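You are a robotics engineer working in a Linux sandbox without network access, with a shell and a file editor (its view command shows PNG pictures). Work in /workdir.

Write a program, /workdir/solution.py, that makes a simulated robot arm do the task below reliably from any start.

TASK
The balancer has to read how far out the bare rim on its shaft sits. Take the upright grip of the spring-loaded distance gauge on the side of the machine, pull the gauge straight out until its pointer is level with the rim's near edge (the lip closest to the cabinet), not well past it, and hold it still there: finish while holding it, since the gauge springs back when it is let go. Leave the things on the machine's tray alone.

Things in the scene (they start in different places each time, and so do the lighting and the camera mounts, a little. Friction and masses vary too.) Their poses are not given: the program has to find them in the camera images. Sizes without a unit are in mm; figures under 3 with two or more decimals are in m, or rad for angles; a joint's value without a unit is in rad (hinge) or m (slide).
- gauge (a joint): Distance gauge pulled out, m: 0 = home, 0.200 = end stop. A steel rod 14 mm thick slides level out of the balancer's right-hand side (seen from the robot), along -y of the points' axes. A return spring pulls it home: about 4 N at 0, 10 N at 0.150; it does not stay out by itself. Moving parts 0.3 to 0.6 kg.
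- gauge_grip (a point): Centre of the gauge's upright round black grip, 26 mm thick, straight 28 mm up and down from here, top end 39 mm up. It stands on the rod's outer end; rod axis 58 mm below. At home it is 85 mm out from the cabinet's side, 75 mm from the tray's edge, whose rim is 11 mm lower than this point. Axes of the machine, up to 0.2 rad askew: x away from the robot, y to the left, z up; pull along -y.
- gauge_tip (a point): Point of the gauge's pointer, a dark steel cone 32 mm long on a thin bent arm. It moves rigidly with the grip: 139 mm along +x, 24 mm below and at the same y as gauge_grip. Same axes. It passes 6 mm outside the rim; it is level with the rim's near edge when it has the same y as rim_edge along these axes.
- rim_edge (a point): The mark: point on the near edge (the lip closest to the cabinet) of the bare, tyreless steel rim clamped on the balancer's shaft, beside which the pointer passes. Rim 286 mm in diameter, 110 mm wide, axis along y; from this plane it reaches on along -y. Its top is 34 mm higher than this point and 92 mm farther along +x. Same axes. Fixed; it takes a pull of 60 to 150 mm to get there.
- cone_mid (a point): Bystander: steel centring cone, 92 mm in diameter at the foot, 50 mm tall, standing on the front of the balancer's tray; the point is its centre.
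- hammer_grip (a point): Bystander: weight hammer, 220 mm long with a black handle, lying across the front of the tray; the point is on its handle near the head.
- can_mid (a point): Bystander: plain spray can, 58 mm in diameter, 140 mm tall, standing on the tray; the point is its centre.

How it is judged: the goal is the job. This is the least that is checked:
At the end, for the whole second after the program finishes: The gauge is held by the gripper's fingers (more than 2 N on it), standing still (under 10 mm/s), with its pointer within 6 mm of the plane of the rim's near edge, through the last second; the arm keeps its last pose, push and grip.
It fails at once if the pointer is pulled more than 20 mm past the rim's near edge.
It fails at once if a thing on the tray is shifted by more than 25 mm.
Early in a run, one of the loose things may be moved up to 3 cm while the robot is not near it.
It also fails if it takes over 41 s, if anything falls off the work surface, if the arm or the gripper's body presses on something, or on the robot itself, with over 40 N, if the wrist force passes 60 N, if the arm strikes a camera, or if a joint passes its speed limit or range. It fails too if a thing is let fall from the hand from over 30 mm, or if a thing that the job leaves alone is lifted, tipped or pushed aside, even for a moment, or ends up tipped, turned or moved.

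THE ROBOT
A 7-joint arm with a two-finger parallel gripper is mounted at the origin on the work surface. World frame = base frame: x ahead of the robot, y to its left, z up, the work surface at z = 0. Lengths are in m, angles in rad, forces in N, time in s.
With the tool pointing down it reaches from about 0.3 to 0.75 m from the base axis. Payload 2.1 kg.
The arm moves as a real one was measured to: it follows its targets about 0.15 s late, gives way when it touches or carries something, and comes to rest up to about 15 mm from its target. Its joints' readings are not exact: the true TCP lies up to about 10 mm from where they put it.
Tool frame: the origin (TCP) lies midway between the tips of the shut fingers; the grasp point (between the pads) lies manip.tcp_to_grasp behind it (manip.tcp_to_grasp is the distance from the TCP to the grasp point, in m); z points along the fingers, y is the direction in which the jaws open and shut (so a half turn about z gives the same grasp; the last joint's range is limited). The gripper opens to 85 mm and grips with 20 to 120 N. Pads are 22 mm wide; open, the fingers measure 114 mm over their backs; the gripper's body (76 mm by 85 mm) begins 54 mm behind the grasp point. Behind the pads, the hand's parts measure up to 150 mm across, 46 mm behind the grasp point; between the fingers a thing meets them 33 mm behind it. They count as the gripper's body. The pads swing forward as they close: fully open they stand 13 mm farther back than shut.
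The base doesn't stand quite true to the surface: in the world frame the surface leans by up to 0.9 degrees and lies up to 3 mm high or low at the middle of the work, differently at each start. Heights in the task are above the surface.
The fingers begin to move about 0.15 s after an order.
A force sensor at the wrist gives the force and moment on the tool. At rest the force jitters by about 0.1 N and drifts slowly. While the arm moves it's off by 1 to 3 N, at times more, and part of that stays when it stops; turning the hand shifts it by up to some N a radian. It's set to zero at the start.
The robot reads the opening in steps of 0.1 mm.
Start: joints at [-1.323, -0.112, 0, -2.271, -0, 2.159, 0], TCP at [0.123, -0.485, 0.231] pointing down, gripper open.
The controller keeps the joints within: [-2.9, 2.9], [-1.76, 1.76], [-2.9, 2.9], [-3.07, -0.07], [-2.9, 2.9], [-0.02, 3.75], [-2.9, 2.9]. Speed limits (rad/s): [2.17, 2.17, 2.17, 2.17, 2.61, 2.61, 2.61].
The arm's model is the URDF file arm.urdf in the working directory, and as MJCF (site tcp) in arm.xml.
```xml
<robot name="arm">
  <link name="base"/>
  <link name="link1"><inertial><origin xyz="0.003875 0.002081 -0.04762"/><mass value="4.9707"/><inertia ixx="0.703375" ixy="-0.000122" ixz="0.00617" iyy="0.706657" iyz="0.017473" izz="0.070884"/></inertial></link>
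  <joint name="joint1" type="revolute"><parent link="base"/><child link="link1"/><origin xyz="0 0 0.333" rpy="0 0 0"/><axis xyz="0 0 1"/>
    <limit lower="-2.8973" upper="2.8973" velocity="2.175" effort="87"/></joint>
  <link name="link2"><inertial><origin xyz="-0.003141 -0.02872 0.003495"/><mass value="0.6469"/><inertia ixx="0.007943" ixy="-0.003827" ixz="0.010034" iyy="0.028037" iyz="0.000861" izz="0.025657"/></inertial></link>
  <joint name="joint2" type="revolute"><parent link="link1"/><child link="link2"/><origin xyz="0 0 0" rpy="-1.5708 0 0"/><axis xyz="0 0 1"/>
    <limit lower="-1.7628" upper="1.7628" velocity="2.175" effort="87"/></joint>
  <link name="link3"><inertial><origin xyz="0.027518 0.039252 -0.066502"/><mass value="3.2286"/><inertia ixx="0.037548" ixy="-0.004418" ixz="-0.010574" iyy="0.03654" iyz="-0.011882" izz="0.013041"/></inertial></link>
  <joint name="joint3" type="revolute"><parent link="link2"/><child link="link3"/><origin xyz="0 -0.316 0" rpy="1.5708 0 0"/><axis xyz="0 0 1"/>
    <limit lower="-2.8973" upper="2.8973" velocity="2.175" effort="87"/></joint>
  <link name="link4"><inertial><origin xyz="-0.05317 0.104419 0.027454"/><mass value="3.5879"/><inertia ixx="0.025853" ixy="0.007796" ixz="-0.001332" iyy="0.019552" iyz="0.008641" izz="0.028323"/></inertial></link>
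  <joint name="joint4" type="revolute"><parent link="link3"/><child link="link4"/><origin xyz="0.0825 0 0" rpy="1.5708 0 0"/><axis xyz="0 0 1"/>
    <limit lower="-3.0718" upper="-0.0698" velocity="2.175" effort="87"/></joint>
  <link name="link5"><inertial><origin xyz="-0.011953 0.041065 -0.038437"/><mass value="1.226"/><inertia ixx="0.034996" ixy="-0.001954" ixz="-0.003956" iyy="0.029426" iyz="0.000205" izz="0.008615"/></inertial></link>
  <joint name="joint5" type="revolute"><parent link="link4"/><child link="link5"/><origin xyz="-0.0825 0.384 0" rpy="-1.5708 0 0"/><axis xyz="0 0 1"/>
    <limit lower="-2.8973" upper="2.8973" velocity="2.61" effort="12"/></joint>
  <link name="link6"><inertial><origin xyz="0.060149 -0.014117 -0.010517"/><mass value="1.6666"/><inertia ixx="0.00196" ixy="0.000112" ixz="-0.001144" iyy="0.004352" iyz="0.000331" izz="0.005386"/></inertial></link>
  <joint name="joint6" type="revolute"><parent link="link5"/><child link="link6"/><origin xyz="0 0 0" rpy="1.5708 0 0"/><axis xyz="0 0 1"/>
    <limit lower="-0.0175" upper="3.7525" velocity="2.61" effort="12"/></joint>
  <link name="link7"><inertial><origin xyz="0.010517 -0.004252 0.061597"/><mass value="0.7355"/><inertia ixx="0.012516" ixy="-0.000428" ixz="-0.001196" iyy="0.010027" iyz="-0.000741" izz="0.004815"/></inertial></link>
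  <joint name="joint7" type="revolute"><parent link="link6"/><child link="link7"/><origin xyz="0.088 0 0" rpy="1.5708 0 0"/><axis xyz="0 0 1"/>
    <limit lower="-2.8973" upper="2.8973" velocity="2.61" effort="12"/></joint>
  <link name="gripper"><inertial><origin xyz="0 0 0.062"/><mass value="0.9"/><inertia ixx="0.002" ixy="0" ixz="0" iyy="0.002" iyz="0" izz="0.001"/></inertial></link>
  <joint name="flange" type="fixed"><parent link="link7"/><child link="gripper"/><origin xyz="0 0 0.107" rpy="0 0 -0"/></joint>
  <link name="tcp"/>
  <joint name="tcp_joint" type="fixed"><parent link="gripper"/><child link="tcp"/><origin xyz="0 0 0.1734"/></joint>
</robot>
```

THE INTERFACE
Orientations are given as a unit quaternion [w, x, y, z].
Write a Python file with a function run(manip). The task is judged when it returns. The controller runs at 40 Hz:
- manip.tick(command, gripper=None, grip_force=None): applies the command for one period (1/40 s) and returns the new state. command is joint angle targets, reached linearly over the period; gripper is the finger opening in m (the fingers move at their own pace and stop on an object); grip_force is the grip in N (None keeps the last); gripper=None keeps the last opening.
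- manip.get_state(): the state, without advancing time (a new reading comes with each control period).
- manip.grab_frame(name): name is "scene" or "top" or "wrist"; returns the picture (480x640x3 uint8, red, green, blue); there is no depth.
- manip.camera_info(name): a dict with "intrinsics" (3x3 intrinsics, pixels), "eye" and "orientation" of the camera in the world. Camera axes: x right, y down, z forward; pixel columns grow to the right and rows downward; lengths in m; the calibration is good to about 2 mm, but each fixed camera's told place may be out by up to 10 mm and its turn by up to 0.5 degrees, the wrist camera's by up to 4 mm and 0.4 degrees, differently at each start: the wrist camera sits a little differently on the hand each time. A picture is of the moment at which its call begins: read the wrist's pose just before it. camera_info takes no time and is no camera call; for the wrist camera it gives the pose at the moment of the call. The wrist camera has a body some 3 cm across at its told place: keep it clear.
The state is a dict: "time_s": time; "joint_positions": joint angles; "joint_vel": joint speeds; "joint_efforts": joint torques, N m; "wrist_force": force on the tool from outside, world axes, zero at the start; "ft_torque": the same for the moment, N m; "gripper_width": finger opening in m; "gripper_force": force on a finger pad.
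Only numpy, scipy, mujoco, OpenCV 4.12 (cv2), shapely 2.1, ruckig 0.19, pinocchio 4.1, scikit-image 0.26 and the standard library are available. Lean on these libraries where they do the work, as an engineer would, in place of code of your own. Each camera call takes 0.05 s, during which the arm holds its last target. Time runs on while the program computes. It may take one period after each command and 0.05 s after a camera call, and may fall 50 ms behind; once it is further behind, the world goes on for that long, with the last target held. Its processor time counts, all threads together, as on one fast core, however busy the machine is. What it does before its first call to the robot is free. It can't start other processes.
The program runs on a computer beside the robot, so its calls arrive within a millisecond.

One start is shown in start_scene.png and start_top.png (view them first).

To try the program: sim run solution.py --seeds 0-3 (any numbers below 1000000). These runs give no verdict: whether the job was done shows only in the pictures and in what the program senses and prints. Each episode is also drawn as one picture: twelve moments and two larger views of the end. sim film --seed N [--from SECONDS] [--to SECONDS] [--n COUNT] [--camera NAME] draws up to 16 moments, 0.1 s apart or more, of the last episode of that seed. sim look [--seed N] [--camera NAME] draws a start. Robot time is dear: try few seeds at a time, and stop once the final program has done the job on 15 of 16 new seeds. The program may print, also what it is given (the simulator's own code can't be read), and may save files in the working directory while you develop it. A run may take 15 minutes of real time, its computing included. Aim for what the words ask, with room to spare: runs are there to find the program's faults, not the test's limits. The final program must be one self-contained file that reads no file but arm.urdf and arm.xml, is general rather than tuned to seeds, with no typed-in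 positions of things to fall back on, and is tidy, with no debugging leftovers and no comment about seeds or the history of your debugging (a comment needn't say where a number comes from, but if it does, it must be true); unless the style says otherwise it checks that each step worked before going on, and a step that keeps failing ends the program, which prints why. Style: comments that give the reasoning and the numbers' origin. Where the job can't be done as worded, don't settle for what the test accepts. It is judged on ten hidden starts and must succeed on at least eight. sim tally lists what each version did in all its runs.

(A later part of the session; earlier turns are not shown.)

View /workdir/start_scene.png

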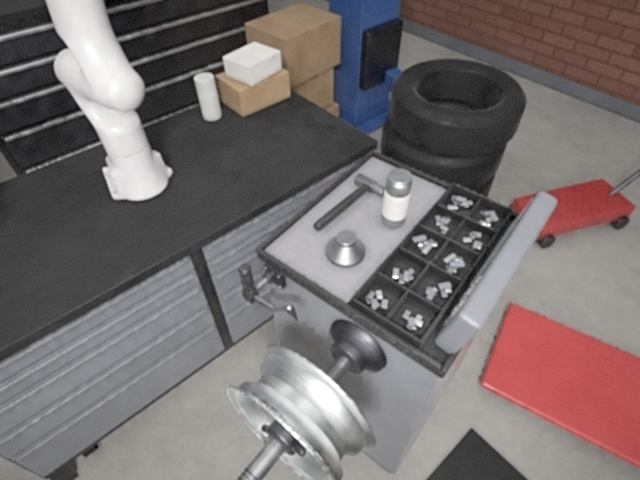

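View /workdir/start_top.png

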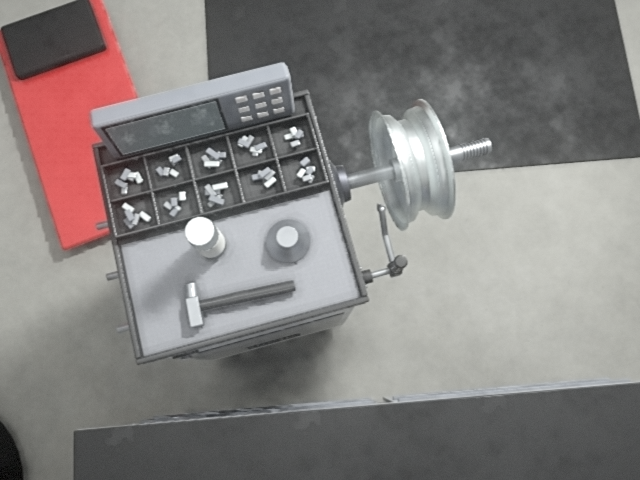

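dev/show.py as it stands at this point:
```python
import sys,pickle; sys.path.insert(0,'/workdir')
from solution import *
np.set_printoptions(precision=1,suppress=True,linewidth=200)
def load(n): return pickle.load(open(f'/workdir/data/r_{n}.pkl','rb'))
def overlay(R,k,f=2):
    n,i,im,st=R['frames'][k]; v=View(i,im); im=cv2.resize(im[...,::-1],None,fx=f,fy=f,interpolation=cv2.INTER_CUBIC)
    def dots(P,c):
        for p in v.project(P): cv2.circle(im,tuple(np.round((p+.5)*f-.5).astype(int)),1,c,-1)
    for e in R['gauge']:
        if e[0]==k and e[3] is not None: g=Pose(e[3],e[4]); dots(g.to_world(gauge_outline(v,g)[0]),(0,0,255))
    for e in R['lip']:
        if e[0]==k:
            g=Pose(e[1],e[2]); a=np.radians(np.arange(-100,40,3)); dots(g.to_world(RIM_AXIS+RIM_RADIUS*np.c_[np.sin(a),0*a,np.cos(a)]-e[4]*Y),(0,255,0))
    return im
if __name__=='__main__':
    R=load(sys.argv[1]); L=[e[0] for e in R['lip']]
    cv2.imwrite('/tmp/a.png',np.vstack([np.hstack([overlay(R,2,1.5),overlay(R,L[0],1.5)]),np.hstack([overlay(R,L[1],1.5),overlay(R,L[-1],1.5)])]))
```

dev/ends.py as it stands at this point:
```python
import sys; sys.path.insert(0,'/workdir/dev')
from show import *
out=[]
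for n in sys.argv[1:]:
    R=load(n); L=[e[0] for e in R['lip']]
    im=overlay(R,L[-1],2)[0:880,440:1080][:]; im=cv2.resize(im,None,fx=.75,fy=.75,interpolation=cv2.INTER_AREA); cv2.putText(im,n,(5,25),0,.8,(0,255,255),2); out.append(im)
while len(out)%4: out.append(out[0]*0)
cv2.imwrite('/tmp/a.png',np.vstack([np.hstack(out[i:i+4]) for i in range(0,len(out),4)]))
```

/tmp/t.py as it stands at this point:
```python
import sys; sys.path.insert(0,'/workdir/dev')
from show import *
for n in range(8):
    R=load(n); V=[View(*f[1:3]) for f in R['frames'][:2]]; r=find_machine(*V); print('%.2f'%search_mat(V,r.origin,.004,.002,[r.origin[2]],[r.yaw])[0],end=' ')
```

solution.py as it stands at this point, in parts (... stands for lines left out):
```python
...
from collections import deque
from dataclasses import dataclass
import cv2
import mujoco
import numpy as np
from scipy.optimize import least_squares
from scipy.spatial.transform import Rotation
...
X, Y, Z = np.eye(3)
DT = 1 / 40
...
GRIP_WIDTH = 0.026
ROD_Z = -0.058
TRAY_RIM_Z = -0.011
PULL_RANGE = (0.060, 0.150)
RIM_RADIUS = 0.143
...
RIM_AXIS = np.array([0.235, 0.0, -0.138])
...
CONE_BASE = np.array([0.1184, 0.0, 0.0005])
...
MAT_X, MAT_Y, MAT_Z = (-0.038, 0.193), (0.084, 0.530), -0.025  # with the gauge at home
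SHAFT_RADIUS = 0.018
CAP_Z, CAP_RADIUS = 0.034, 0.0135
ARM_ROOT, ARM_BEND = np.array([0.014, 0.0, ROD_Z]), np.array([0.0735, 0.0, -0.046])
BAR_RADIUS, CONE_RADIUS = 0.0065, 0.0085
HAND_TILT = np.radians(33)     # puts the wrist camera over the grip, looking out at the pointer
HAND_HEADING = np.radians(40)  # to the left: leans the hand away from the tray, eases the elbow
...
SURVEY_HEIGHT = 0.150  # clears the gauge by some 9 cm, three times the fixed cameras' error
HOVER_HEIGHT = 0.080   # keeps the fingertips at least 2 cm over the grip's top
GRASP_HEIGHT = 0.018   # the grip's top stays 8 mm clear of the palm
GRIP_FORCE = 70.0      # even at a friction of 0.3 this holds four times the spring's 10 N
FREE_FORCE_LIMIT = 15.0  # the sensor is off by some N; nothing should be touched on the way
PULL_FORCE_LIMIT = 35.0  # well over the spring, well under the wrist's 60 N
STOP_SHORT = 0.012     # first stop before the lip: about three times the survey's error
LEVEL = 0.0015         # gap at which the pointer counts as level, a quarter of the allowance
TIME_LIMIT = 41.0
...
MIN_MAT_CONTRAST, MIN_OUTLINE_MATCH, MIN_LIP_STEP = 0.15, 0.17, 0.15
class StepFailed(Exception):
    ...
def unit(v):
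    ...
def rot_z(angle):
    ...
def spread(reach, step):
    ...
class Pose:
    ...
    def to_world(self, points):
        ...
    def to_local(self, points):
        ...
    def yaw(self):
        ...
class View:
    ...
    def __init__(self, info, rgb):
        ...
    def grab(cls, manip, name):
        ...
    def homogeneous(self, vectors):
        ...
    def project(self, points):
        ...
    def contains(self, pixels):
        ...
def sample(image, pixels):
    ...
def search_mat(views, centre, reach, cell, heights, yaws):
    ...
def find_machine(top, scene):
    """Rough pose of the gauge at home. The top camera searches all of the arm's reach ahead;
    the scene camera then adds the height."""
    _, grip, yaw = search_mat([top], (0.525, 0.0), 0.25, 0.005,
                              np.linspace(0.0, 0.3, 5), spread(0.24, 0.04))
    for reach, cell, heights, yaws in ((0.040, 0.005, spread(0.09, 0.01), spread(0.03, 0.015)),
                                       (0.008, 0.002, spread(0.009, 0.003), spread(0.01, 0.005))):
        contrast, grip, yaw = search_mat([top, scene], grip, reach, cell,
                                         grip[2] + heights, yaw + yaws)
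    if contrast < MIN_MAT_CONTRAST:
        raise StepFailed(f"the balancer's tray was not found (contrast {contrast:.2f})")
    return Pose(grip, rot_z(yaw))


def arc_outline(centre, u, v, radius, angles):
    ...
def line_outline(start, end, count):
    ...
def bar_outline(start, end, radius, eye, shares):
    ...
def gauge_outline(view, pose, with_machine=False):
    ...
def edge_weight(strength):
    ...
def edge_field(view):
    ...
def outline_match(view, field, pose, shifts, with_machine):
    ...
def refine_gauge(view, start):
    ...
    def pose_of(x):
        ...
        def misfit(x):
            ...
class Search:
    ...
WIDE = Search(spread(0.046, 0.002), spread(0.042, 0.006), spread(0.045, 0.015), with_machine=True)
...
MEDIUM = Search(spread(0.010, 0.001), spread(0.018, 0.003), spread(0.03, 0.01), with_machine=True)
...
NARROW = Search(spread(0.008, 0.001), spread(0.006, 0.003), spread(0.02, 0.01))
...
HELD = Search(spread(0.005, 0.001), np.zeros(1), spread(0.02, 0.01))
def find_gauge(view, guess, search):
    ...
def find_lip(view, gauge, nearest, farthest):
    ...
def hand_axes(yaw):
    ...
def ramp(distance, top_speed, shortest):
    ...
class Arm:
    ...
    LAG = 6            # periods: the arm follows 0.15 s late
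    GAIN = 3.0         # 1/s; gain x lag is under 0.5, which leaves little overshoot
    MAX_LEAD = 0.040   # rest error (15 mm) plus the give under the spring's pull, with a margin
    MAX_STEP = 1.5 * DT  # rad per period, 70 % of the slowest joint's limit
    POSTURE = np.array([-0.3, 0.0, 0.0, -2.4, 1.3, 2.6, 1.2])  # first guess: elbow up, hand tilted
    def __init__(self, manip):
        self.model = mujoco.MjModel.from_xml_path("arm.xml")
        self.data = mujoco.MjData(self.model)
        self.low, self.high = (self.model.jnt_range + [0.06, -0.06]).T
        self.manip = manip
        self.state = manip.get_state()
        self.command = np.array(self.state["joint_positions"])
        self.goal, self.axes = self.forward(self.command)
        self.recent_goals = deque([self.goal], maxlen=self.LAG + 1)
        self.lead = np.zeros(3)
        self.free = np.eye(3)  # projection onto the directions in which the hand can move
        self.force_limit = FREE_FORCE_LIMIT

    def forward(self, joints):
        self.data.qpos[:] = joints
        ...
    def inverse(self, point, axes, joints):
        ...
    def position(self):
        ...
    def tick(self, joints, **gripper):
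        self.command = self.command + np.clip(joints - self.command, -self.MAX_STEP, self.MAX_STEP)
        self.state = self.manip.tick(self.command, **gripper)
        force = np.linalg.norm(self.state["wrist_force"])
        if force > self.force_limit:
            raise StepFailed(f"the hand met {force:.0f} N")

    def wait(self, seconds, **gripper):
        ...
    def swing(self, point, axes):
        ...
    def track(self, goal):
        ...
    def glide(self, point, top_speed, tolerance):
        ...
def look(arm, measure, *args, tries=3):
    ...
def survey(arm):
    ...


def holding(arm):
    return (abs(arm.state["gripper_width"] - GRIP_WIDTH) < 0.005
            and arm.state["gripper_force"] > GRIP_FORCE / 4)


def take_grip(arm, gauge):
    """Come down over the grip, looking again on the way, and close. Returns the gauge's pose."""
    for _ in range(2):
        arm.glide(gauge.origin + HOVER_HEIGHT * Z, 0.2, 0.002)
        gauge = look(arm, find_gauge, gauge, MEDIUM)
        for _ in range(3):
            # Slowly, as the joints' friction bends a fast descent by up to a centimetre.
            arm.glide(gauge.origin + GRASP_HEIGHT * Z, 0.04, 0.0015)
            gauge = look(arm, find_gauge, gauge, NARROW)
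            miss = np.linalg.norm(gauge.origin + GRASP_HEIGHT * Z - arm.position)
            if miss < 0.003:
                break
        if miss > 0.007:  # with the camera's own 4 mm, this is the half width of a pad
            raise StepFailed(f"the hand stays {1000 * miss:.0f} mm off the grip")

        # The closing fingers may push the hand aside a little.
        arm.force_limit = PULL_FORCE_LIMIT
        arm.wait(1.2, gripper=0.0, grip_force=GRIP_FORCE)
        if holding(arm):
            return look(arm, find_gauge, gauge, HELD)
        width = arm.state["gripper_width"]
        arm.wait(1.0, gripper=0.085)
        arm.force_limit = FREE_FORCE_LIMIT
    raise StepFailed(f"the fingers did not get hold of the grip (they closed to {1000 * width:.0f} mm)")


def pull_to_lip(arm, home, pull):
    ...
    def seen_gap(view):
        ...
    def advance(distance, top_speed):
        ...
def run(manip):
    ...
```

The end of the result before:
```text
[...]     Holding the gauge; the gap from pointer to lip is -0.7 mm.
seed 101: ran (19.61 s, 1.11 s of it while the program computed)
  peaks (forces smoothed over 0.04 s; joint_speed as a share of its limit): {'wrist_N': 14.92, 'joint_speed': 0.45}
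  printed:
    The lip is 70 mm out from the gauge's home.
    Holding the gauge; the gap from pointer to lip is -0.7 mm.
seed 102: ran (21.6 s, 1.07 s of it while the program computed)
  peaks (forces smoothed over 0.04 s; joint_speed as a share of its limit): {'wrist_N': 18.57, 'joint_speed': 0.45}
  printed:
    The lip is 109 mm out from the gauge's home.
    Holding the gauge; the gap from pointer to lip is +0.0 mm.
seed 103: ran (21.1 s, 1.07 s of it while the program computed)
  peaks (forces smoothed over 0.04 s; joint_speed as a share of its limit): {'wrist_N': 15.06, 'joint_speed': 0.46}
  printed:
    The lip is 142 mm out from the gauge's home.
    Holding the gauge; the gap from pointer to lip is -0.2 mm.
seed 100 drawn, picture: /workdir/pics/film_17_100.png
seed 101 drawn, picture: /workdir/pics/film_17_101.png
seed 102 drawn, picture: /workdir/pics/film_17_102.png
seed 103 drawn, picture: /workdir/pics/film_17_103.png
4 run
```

```bash
cd /workdir; sim run solution.py --seeds 104-109 | grep -v drawn; cat > dev/finals.py <<'E'
import sys,glob,cv2,numpy as np
out=[]
for s in sys.argv[1:]:
    im=cv2.imread(sorted(glob.glob(f'/workdir/pics/film_*_{s}.png'))[-1])
    a=im[675:1075,220:600]; b=cv2.resize(im[675:1125,600:1200],(380,285),interpolation=cv2.INTER_AREA)
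    t=np.vstack([a,b]); cv2.putText(t,s,(5,25),0,.8,(0,255,255),2); out.append(t)
while len(out)%5: out.append(out[0]*0)
cv2.imwrite('/tmp/a.png',np.vstack([np.hstack(out[i:i+5]) for i in range(0,len(out),5)]))
E
python dev/finals.py $(seq 100 109)
```

View /tmp/a.png

```text
seed 104: ran (15.35 s, 1.32 s of it while the program computed)
  peaks (forces smoothed over 0.04 s; joint_speed as a share of its limit): {'wrist_N': 13.83, 'joint_speed': 0.45}
  printed:
    The lip is 87 mm out from the gauge's home.
    Stopped: the hand met 35 N.
seed 105: ran (23.2 s, 1.52 s of it while the program computed)
  peaks (forces smoothed over 0.04 s; joint_speed as a share of its limit): {'wrist_N': 15.59, 'joint_speed': 0.46}
  printed:
    The lip is 132 mm out from the gauge's home.
    Holding the gauge; the gap from pointer to lip is +0.8 mm.
seed 106: ran (20.91 s, 1.28 s of it while the program computed)
  peaks (forces smoothed over 0.04 s; joint_speed as a share of its limit): {'wrist_N': 13.45, 'joint_speed': 0.46}
  printed:
    The lip is 138 mm out from the gauge's home.
    Holding the gauge; the gap from pointer to lip is -1.0 mm.
seed 107: ran (20.94 s, 1.57 s of it while the program computed)
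  peaks (forces smoothed over 0.04 s; joint_speed as a share of its limit): {'wrist_N': 16.01, 'joint_speed': 0.46}
  printed:
    The lip is 144 mm out from the gauge's home.
    Holding the gauge; the gap from pointer to lip is -0.7 mm.
seed 108: ran (22.12 s, 1.32 s of it while the program computed)
  peaks (forces smoothed over 0.04 s; joint_speed as a share of its limit): {'wrist_N': 13.44, 'joint_speed': 0.45}
  printed:
    The lip is 144 mm out from the gauge's home.
    Holding the gauge; the gap from pointer to lip is +0.5 mm.
seed 109: ran (20.98 s, 1.31 s of it while the program computed)
  peaks (forces smoothed over 0.04 s; joint_speed as a share of its limit): {'wrist_N': 19.58, 'joint_speed': 0.45}
  printed:
    The lip is 134 mm out from the gauge's home.
    Holding the gauge; the gap from pointer to lip is +1.0 mm.
6 run
```

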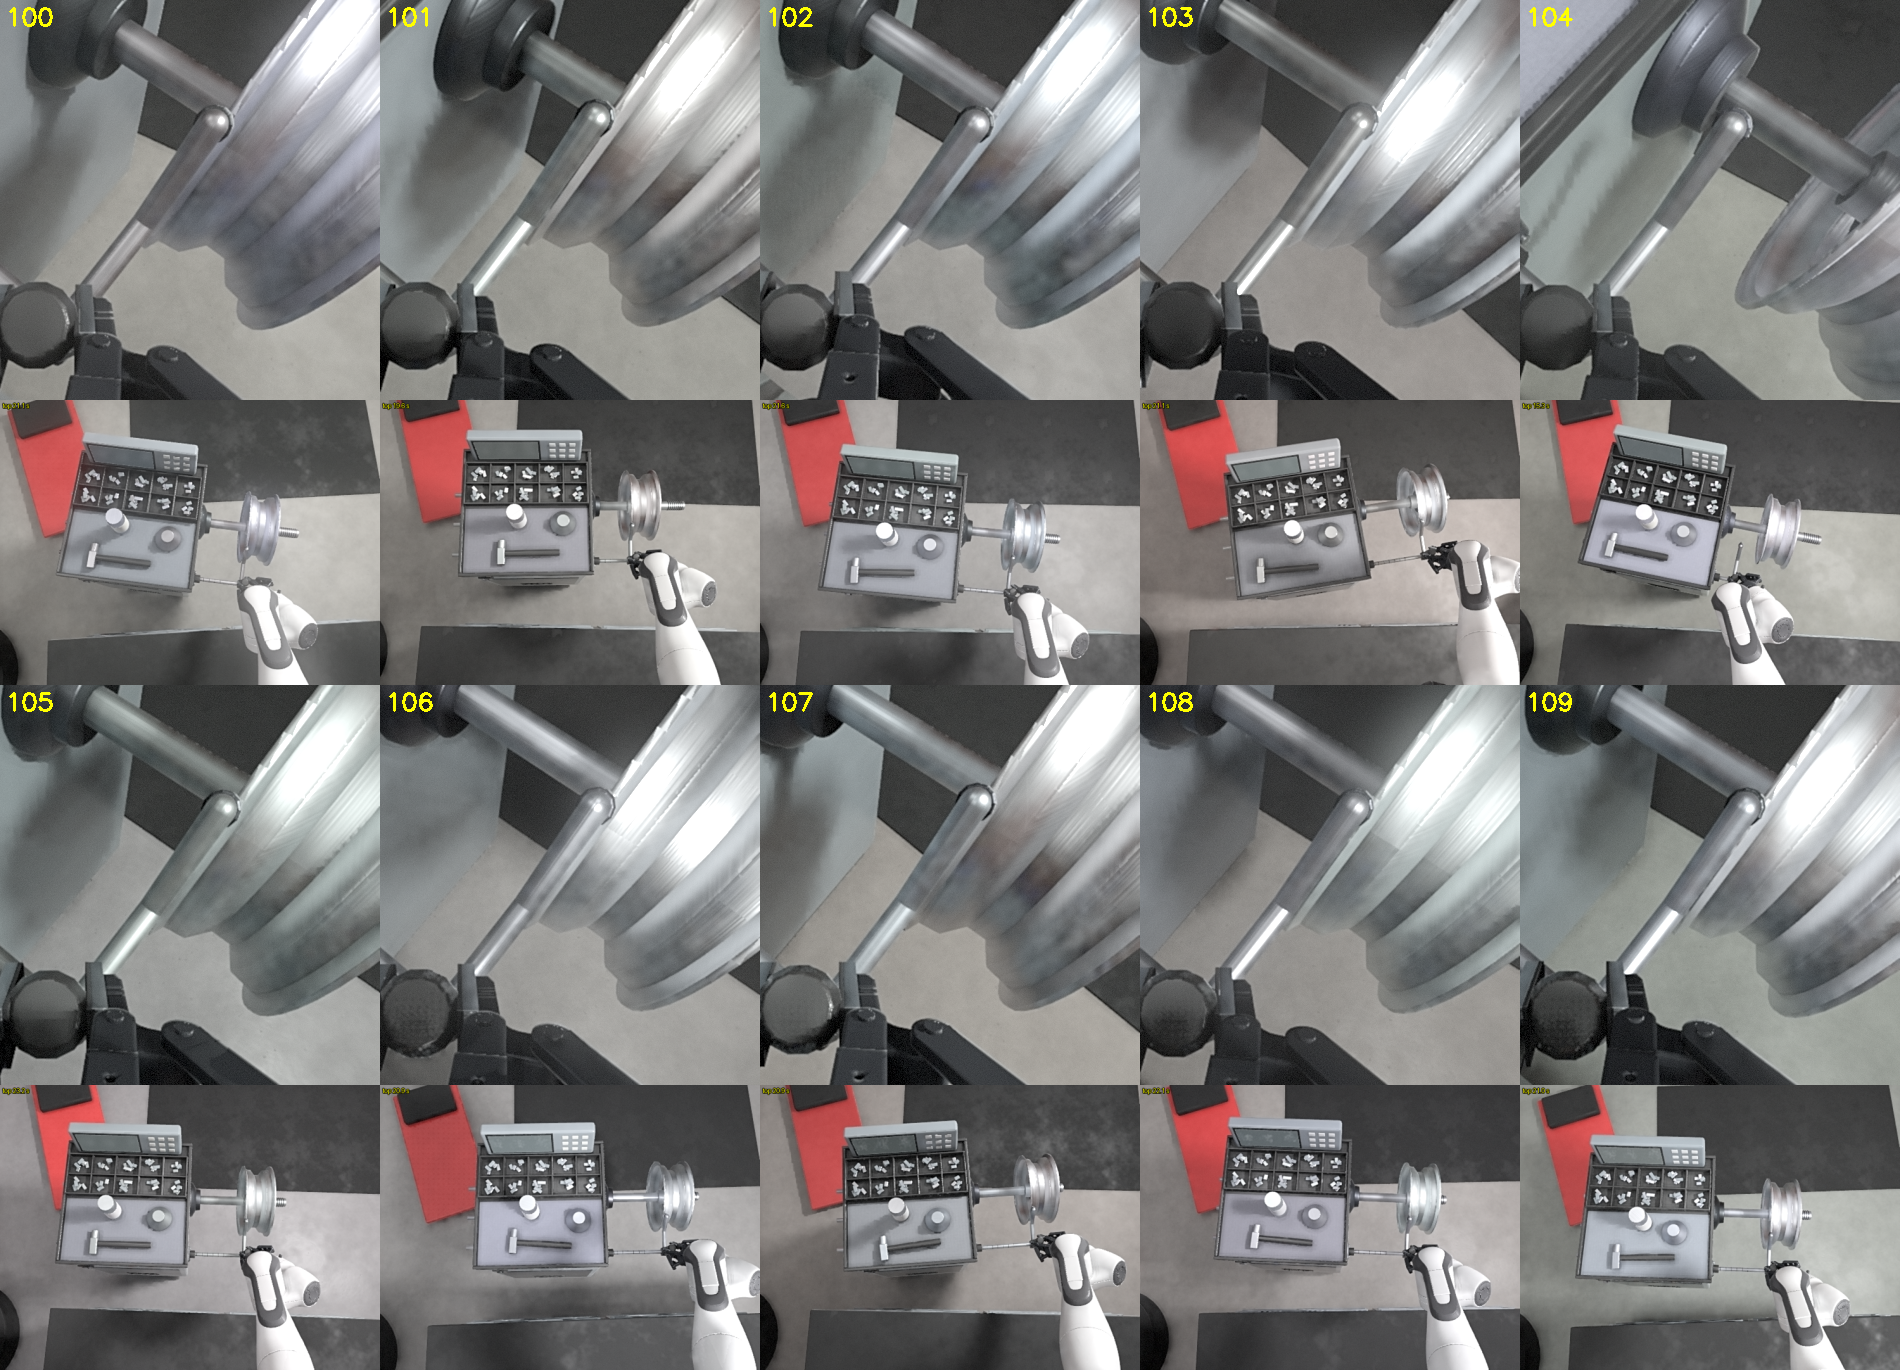

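```bash
cd /workdir; cat > dev/spike.py <<'E'
import sys; sys.path.insert(0,'/workdir/dev')
from show import *
for n in sys.argv[1:]:
    L=[s for q,s in load(n)['log']]; k=next(i for i,s in enumerate(L) if s['gripper_force']>1)
    print(n,np.array([np.linalg.norm(s['wrist_force']) for s in L[k-3:k+14]]).round(0),'\n  ',np.array([s['gripper_width']*1e3 for s in L[k-3:k+14]]).round(1))
E
python dev/spike.py 0 1 2 3 4 5 6 7
python - <<'E'
s=open('solution.py').read()
def rep(a,b):
    global s
    assert s.count(a)==1,a
    s=s.replace(a,b)
rep('''        force = np.linalg.norm(self.state["wrist_force"])
        if force > self.force_limit:
''','''        self.recent_forces.append(np.linalg.norm(self.state["wrist_force"]))
        force = np.median(self.recent_forces)
        if force > self.force_limit:
''')
rep('''        self.force_limit = FREE_FORCE_LIMIT

''','''        self.force_limit = FREE_FORCE_LIMIT
        self.recent_forces = deque([0.0] * 3, maxlen=3)  # their median ignores a one-period jolt

''')
rep('''def take_grip(arm, gauge):''','''def close_fingers(arm):
    """The last centimetre is closed slowly: at full speed the first pad to arrive knocks the
    grip, which cannot give way."""
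    near, tight = GRIP_WIDTH + 0.012, GRIP_WIDTH - 0.004
    arm.wait(0.4, gripper=near, grip_force=GRIP_FORCE)
    for opening in np.linspace(near, tight, round(0.8 / DT)):
        arm.wait(DT, gripper=opening)
    arm.wait(0.6, gripper=0.0)


def take_grip(arm, gauge):''')
rep("        arm.wait(1.2, gripper=0.0, grip_force=GRIP_FORCE)\n","        close_fingers(arm)\n")
rep('''The top camera searches all of the arm's reach ahead;
    the scene camera then adds the height."""''','''The top camera searches a half-metre square about the
    middle of the arm's reach (0.3 to 0.75 m); the scene camera then adds the height."""''')
open('solution.py','w').write(s)
E
cat solution.py dev/rec.py > dev/r.py; sim run dev/r.py --seeds 104; python dev/spike.py 8
```

```text
0 [ 2.  2.  2. 35.  0.  3.  5.  5.  5.  5.  5.  5.  5.  5.  5.  5.  5.] 
   [36.2 32.1 28.2 24.5 24.1 24.1 24.1 24.1 24.1 24.1 24.1 24.1 24.1 24.1 24.1 24.1 24.1]
1 [ 1.  1.  1.  9. 32.  6.  9. 10. 10. 10. 10. 10. 10. 10. 10. 10. 10.] 
   [40.1 36.2 32.1 28.2 24.6 24.2 24.2 24.2 24.2 24.2 24.2 24.2 24.2 24.2 24.2 24.2 24.2]
2 [ 1.  1.  1. 15. 20.  4.  2.  2.  1.  2.  2.  2.  2.  2.  2.  2.  2.] 
   [40.1 36.2 32.1 28.2 24.8 24.3 24.3 24.2 24.2 24.2 24.2 24.2 24.2 24.2 24.2 24.2 24.2]
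3 [ 1.  1.  1. 17. 26.  3.  1.  2.  3.  3.  3.  2.  3.  3.  3.  3.  3.] 
   [40.1 36.2 32.1 28.2 24.8 24.3 24.2 24.2 24.2 24.2 24.2 24.2 24.2 24.2 24.2 24.2 24.2]
4 [ 0.  0.  0.  3. 31.  3. 12. 13. 13. 13. 13. 13. 13. 13. 13. 14. 13.] 
   [40.1 36.2 32.1 28.2 25.  24.3 24.3 24.3 24.3 24.3 24.3 24.3 24.3 24.3 24.3 24.3 24.3]
5 [ 1.  1.  1. 28. 15.  6.  4.  4.  5.  5.  5.  5.  5.  5.  5.  5.  5.] 
   [40.1 36.2 32.1 28.2 24.9 24.4 24.3 24.3 24.3 24.3 24.3 24.3 24.3 24.3 24.3 24.3 24.3]
6 [ 1.  1.  1. 16. 30.  7. 17. 12. 14. 14. 14. 14. 14. 14. 14. 14. 14.] 
   [40.1 36.2 32.1 28.2 24.8 24.3 24.2 24.2 24.2 24.2 24.2 24.2 24.2 24.2 24.2 24.2 24.2]
7 [ 1.  1.  1.  4. 34.  3.  5.  3.  4.  4.  4.  4.  4.  4.  4.  4.  4.] 
   [40.1 36.2 32.1 28.2 24.8 24.2 24.1 24.1 24.1 24.1 24.1 24.1 24.1 24.1 24.1 24.1 24.1]
seed 104: ran (22.09 s, 1.34 s of it while the program computed)
  peaks (forces smoothed over 0.04 s; joint_speed as a share of its limit): {'wrist_N': 17.35, 'joint_speed': 0.45}
  printed:
      t3.9 gauge [500.9  80.3 124.3] d [  7.2 -21.2  11.3] yaw -0.141 up [-0.006  0.004] F [-0.1 -0.3 -0.1] w 85.3 0
         lip 86.5
    The lip is 87 mm out from the gauge's home.
      t9.8 gauge [500.3  80.8 124.6] d [-0.6  0.4  0.3] yaw -0.137 up [-0.005 -0.002] F [-0.2 -0.4  0.1] w 85.3 0
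      t13.3 gauge [499.6  82.  122.9] d [-0.7  1.3 -1.7] yaw -0.142 up [-0.003 -0.011] F [-0.1 -0.   0.1] w 85.3 0
      t15.2 gauge [499.8  82.  122.1] d [ 0.1 -0.  -0.8] yaw -0.143 up [-0.002 -0.012] F [-9.2 -0.6  7.6] w 24.1 68
      t17.7 gauge [487.6   8.6 122. ] d [-0.2  0.2  0.7] yaw -0.141 up [-0.003 -0.003] F [-11.    8.8   9. ] w 24.1 68
         lip 8.3
      t19.9 gauge [486.5  -0.8 120.5] d [ 0.1 -0.4 -0.6] yaw -0.133 up [-0.003 -0.003] F [-11.5   8.5   8.9] w 24.1 68
         lip 0.5
      t20.6 gauge [485.9   0.4 119.8] d [-0.5  0.9 -1.4] yaw -0.147 up [-0.001 -0.002] F [-11.5   8.5   9.1] w 24.1 68
         lip -1.2
    Holding the gauge; the gap from pointer to lip is -1.2 mm.
    rec 8
seed 104 drawn, picture: /workdir/pics/film_24_104.png
1 run
8 [ 0.  0.  1.  3.  2.  3.  6.  9. 13. 13. 12. 12. 12. 12. 12. 12. 12.] 
   [29.3 28.8 28.3 27.8 27.3 26.8 26.3 26.  25.6 25.3 25.  24.6 24.3 24.1 24.1 24.1 24.1]
```

```bash
cd /workdir; sim run solution.py --seeds 200-203 | grep -v -e drawn -e printed; sim run solution.py --seeds 204-207 | grep -v -e drawn -e printed; python dev/finals.py $(seq 200 207)
```

View /tmp/a.png

```text
seed 200: ran (22.17 s, 1.35 s of it while the program computed)
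  peaks (forces smoothed over 0.04 s; joint_speed as a share of its limit): {'wrist_N': 20.52, 'joint_speed': 0.46}
    The lip is 102 mm out from the gauge's home.
    Holding the gauge; the gap from pointer to lip is +0.3 mm.
seed 201: ran (23.21 s, 1.41 s of it while the program computed)
  peaks (forces smoothed over 0.04 s; joint_speed as a share of its limit): {'wrist_N': 9.59, 'joint_speed': 0.46}
    The lip is 105 mm out from the gauge's home.
    Holding the gauge; the gap from pointer to lip is -0.5 mm.
seed 202: ran (20.67 s, 1.43 s of it while the program computed)
  peaks (forces smoothed over 0.04 s; joint_speed as a share of its limit): {'wrist_N': 13.68, 'joint_speed': 0.46}
    The lip is 111 mm out from the gauge's home.
    Holding the gauge; the gap from pointer to lip is +1.5 mm.
seed 203: ran (23.63 s, 1.43 s of it while the program computed)
  peaks (forces smoothed over 0.04 s; joint_speed as a share of its limit): {'wrist_N': 14.81, 'joint_speed': 0.46}
    The lip is 77 mm out from the gauge's home.
    Holding the gauge; the gap from pointer to lip is +0.3 mm.
4 run
seed 204: ran (22.94 s, 1.02 s of it while the program computed)
  peaks (forces smoothed over 0.04 s; joint_speed as a share of its limit): {'wrist_N': 21.03, 'joint_speed': 0.45}
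    The lip is 133 mm out from the gauge's home.
    Holding the gauge; the gap from pointer to lip is +0.0 mm.
seed 205: ran (24.44 s, 1.74 s of it while the program computed)
  peaks (forces smoothed over 0.04 s; joint_speed as a share of its limit): {'wrist_N': 12.68, 'joint_speed': 0.46}
    The lip is 139 mm out from the gauge's home.
    Holding the gauge; the gap from pointer to lip is +0.0 mm.
seed 206: ran (21.26 s, 1.46 s of it while the program computed)
  peaks (forces smoothed over 0.04 s; joint_speed as a share of its limit): {'wrist_N': 17.69, 'joint_speed': 0.45}
    The lip is 143 mm out from the gauge's home.
    Holding the gauge; the gap from pointer to lip is +0.0 mm.
seed 207: ran (21.34 s, 1.44 s of it while the program computed)
  peaks (forces smoothed over 0.04 s; joint_speed as a share of its limit): {'wrist_N': 12.3, 'joint_speed': 0.46}
    The lip is 109 mm out from the gauge's home.
    Holding the gauge; the gap from pointer to lip is +0.0 mm.
4 run
```

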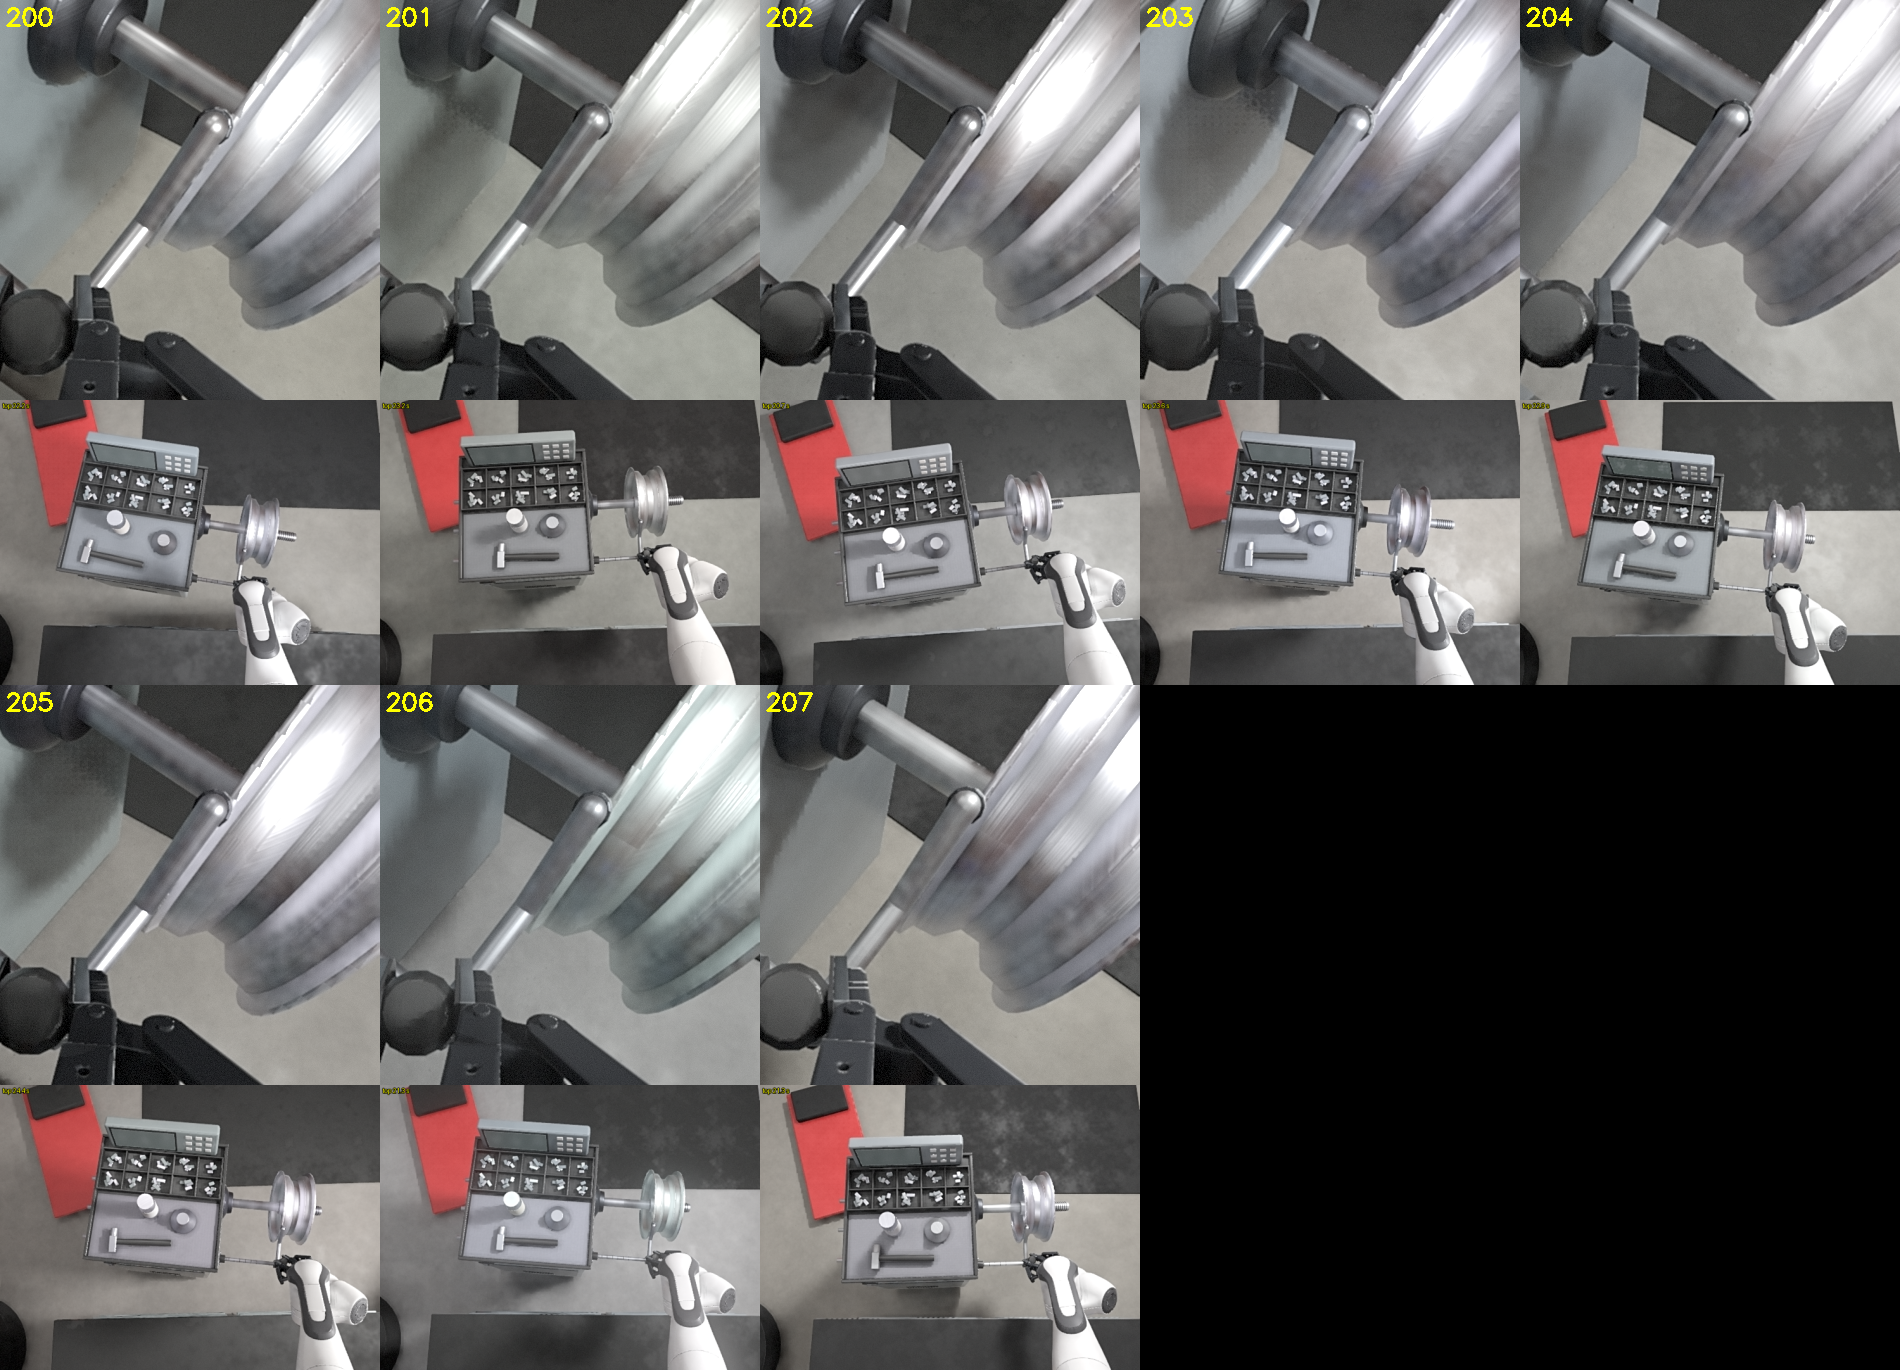

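```bash
cd /workdir; sim run solution.py --seeds 208-211 | grep -v -e drawn -e printed; sim run solution.py --seeds 212-215 | grep -v -e drawn -e printed; python dev/finals.py $(seq 208 215); sim tally
```

View /tmp/a.png

```text
seed 208: ran (19.35 s, 1.23 s of it while the program computed)
  peaks (forces smoothed over 0.04 s; joint_speed as a share of its limit): {'wrist_N': 16.77, 'joint_speed': 0.46}
    The lip is 82 mm out from the gauge's home.
    Holding the gauge; the gap from pointer to lip is +0.8 mm.
seed 209: ran (20.92 s, 1.38 s of it while the program computed)
  peaks (forces smoothed over 0.04 s; joint_speed as a share of its limit): {'wrist_N': 18.64, 'joint_speed': 0.46}
    The lip is 85 mm out from the gauge's home.
    Holding the gauge; the gap from pointer to lip is -0.2 mm.
seed 210: ran (20.82 s, 1.32 s of it while the program computed)
  peaks (forces smoothed over 0.04 s; joint_speed as a share of its limit): {'wrist_N': 17.7, 'joint_speed': 0.46}
    The lip is 100 mm out from the gauge's home.
    Holding the gauge; the gap from pointer to lip is +0.0 mm.
seed 211: ran (19.98 s, 1.33 s of it while the program computed)
  peaks (forces smoothed over 0.04 s; joint_speed as a share of its limit): {'wrist_N': 13.61, 'joint_speed': 0.46}
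    The lip is 64 mm out from the gauge's home.
    Holding the gauge; the gap from pointer to lip is +0.0 mm.
4 run
seed 212: ran (22.87 s, 1.55 s of it while the program computed)
  peaks (forces smoothed over 0.04 s; joint_speed as a share of its limit): {'wrist_N': 10.23, 'joint_speed': 0.46}
    The lip is 138 mm out from the gauge's home.
    Holding the gauge; the gap from pointer to lip is +1.0 mm.
seed 213: ran (22.17 s, 1.45 s of it while the program computed)
  peaks (forces smoothed over 0.04 s; joint_speed as a share of its limit): {'wrist_N': 16.53, 'joint_speed': 0.45}
    The lip is 78 mm out from the gauge's home.
    Holding the gauge; the gap from pointer to lip is +0.5 mm.
seed 214: ran (21.74 s, 1.37 s of it while the program computed)
  peaks (forces smoothed over 0.04 s; joint_speed as a share of its limit): {'wrist_N': 9.73, 'joint_speed': 0.46}
    The lip is 78 mm out from the gauge's home.
    Holding the gauge; the gap from pointer to lip is +0.3 mm.
seed 215: ran (23.21 s, 1.48 s of it while the program computed)
  peaks (forces smoothed over 0.04 s; joint_speed as a share of its limit): {'wrist_N': 10.57, 'joint_speed': 0.46}
    The lip is 142 mm out from the gauge's home.
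    Holding the gauge; the gap from pointer to lip is +0.0 mm.
4 run
version 1, dev/probe.py: 1 runs, on seeds 0; peak wrist force 0 N, highest fall 0 mm, largest shift of a thing to be left alone 0 mm
version 2, dev/c1.py: 1 runs, on seeds 0; peak wrist force 1 N, highest fall 0 mm, largest shift of a thing to be left alone 0 mm
version 3, dev/c2.py: 3 runs, on seeds 1-2,5; peak wrist force 1 N, highest fall 0 mm, largest shift of a thing to be left alone 0 mm
version 4, dev/r.py: 1 runs, on seeds 0; peak wrist force 18 N, highest fall 0 mm, largest shift of a thing to be left alone 0 mm
version 5, dev/r.py: 4 runs, on seeds 1-3,5; peak wrist force 20 N, highest fall 0 mm, largest shift of a thing to be left alone 0 mm
version 6, dev/r.py: 3 runs, on seeds 4,6-7; peak wrist force 20 N, highest fall 0 mm, largest shift of a thing to be left alone 0 mm
version 7, solution.py: 10 runs, on seeds 100-109; peak wrist force 20 N, highest fall 0 mm, largest shift of a thing to be left alone 0 mm
version 8, dev/r.py: 1 runs, on seeds 104; peak wrist force 17 N, highest fall 0 mm, largest shift of a thing to be left alone 0 mm
version 9, solution.py as it stands: 16 runs, on seeds 200-215; peak wrist force 21 N, highest fall 0 mm, largest shift of a thing to be left alone 0 mm
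```

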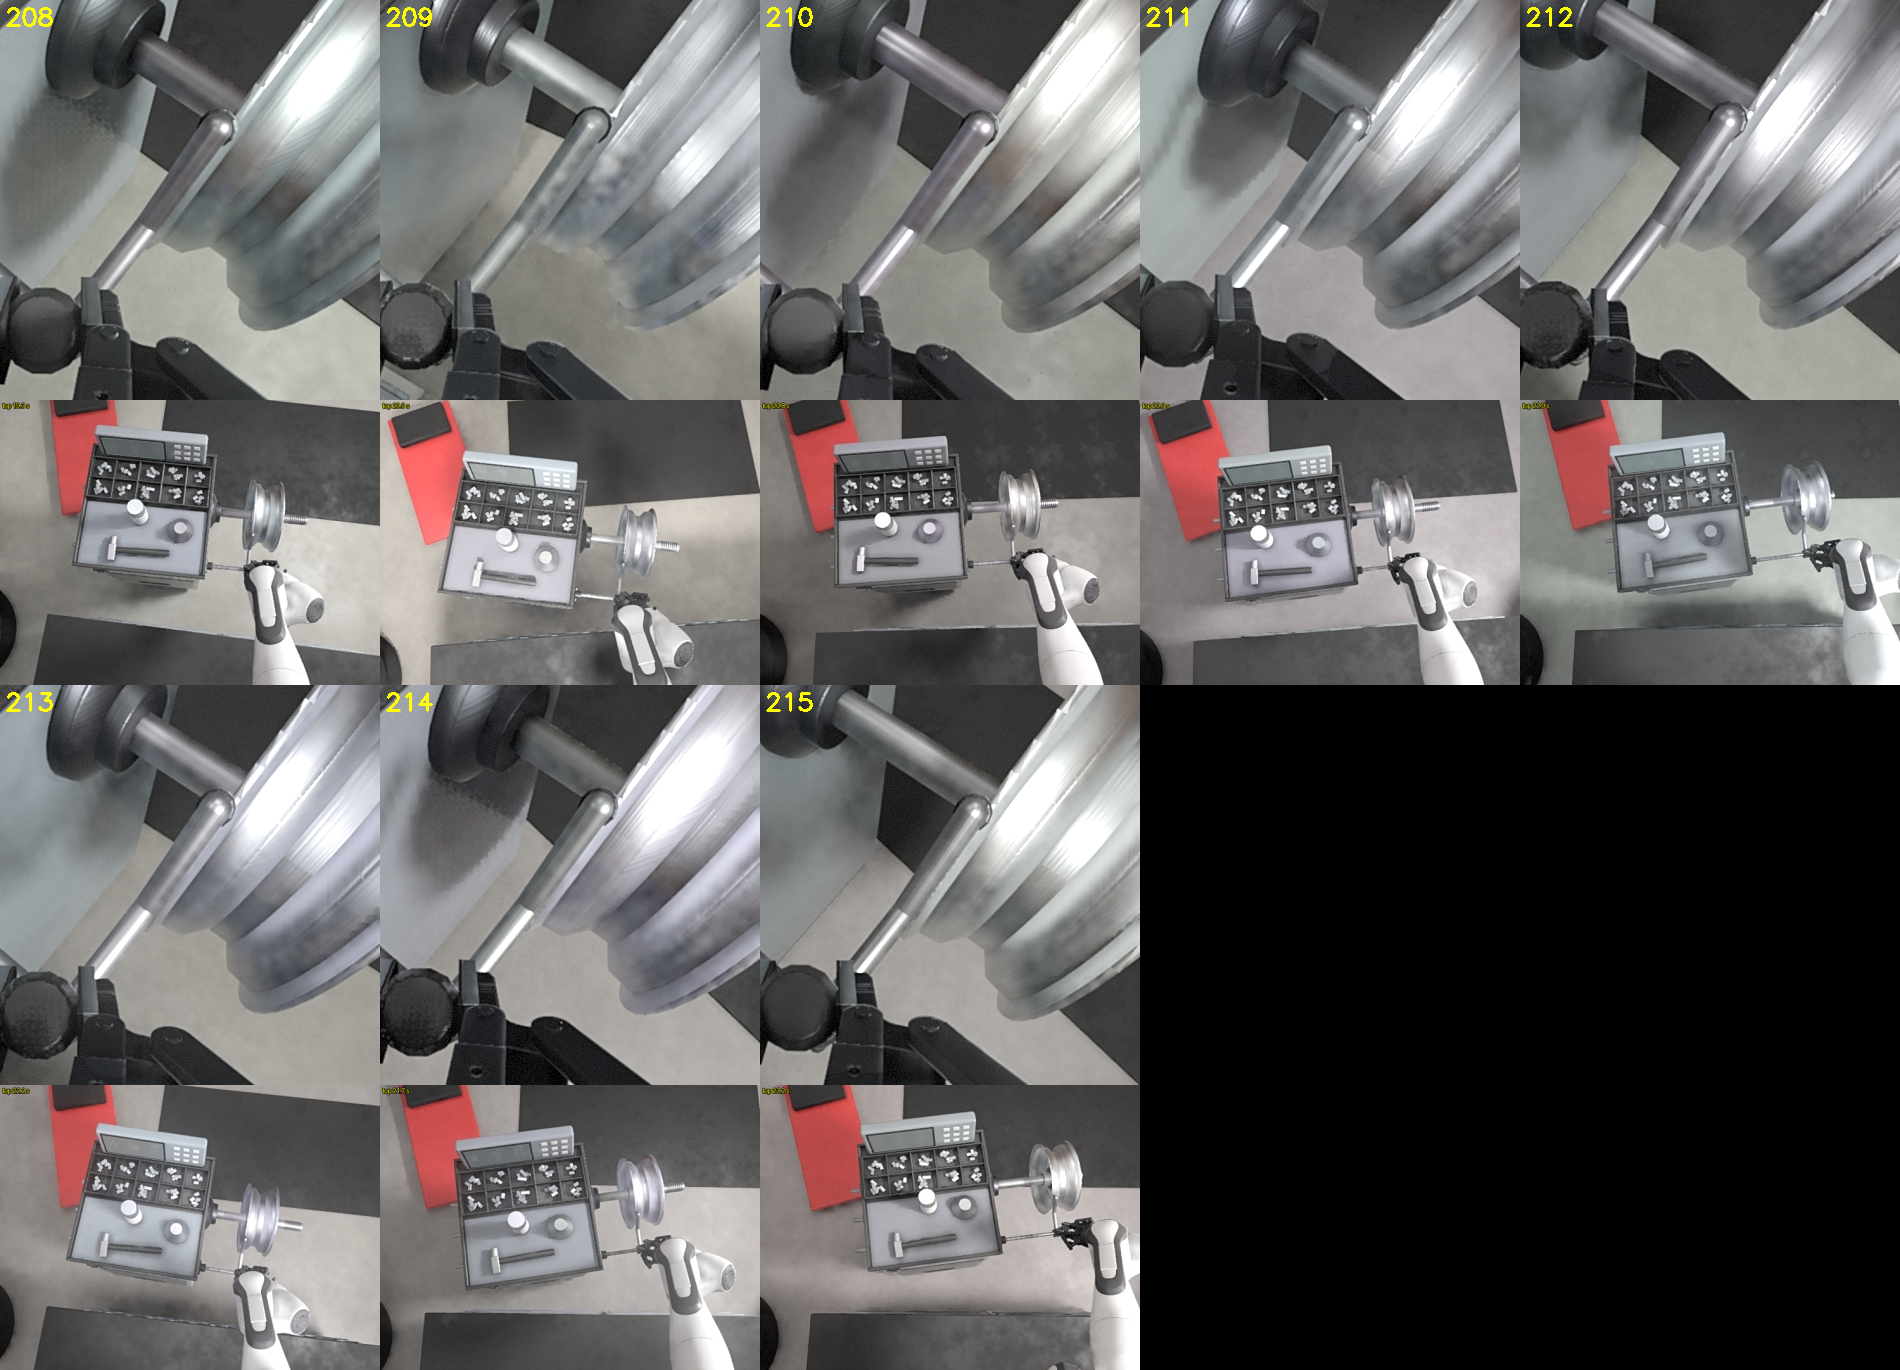

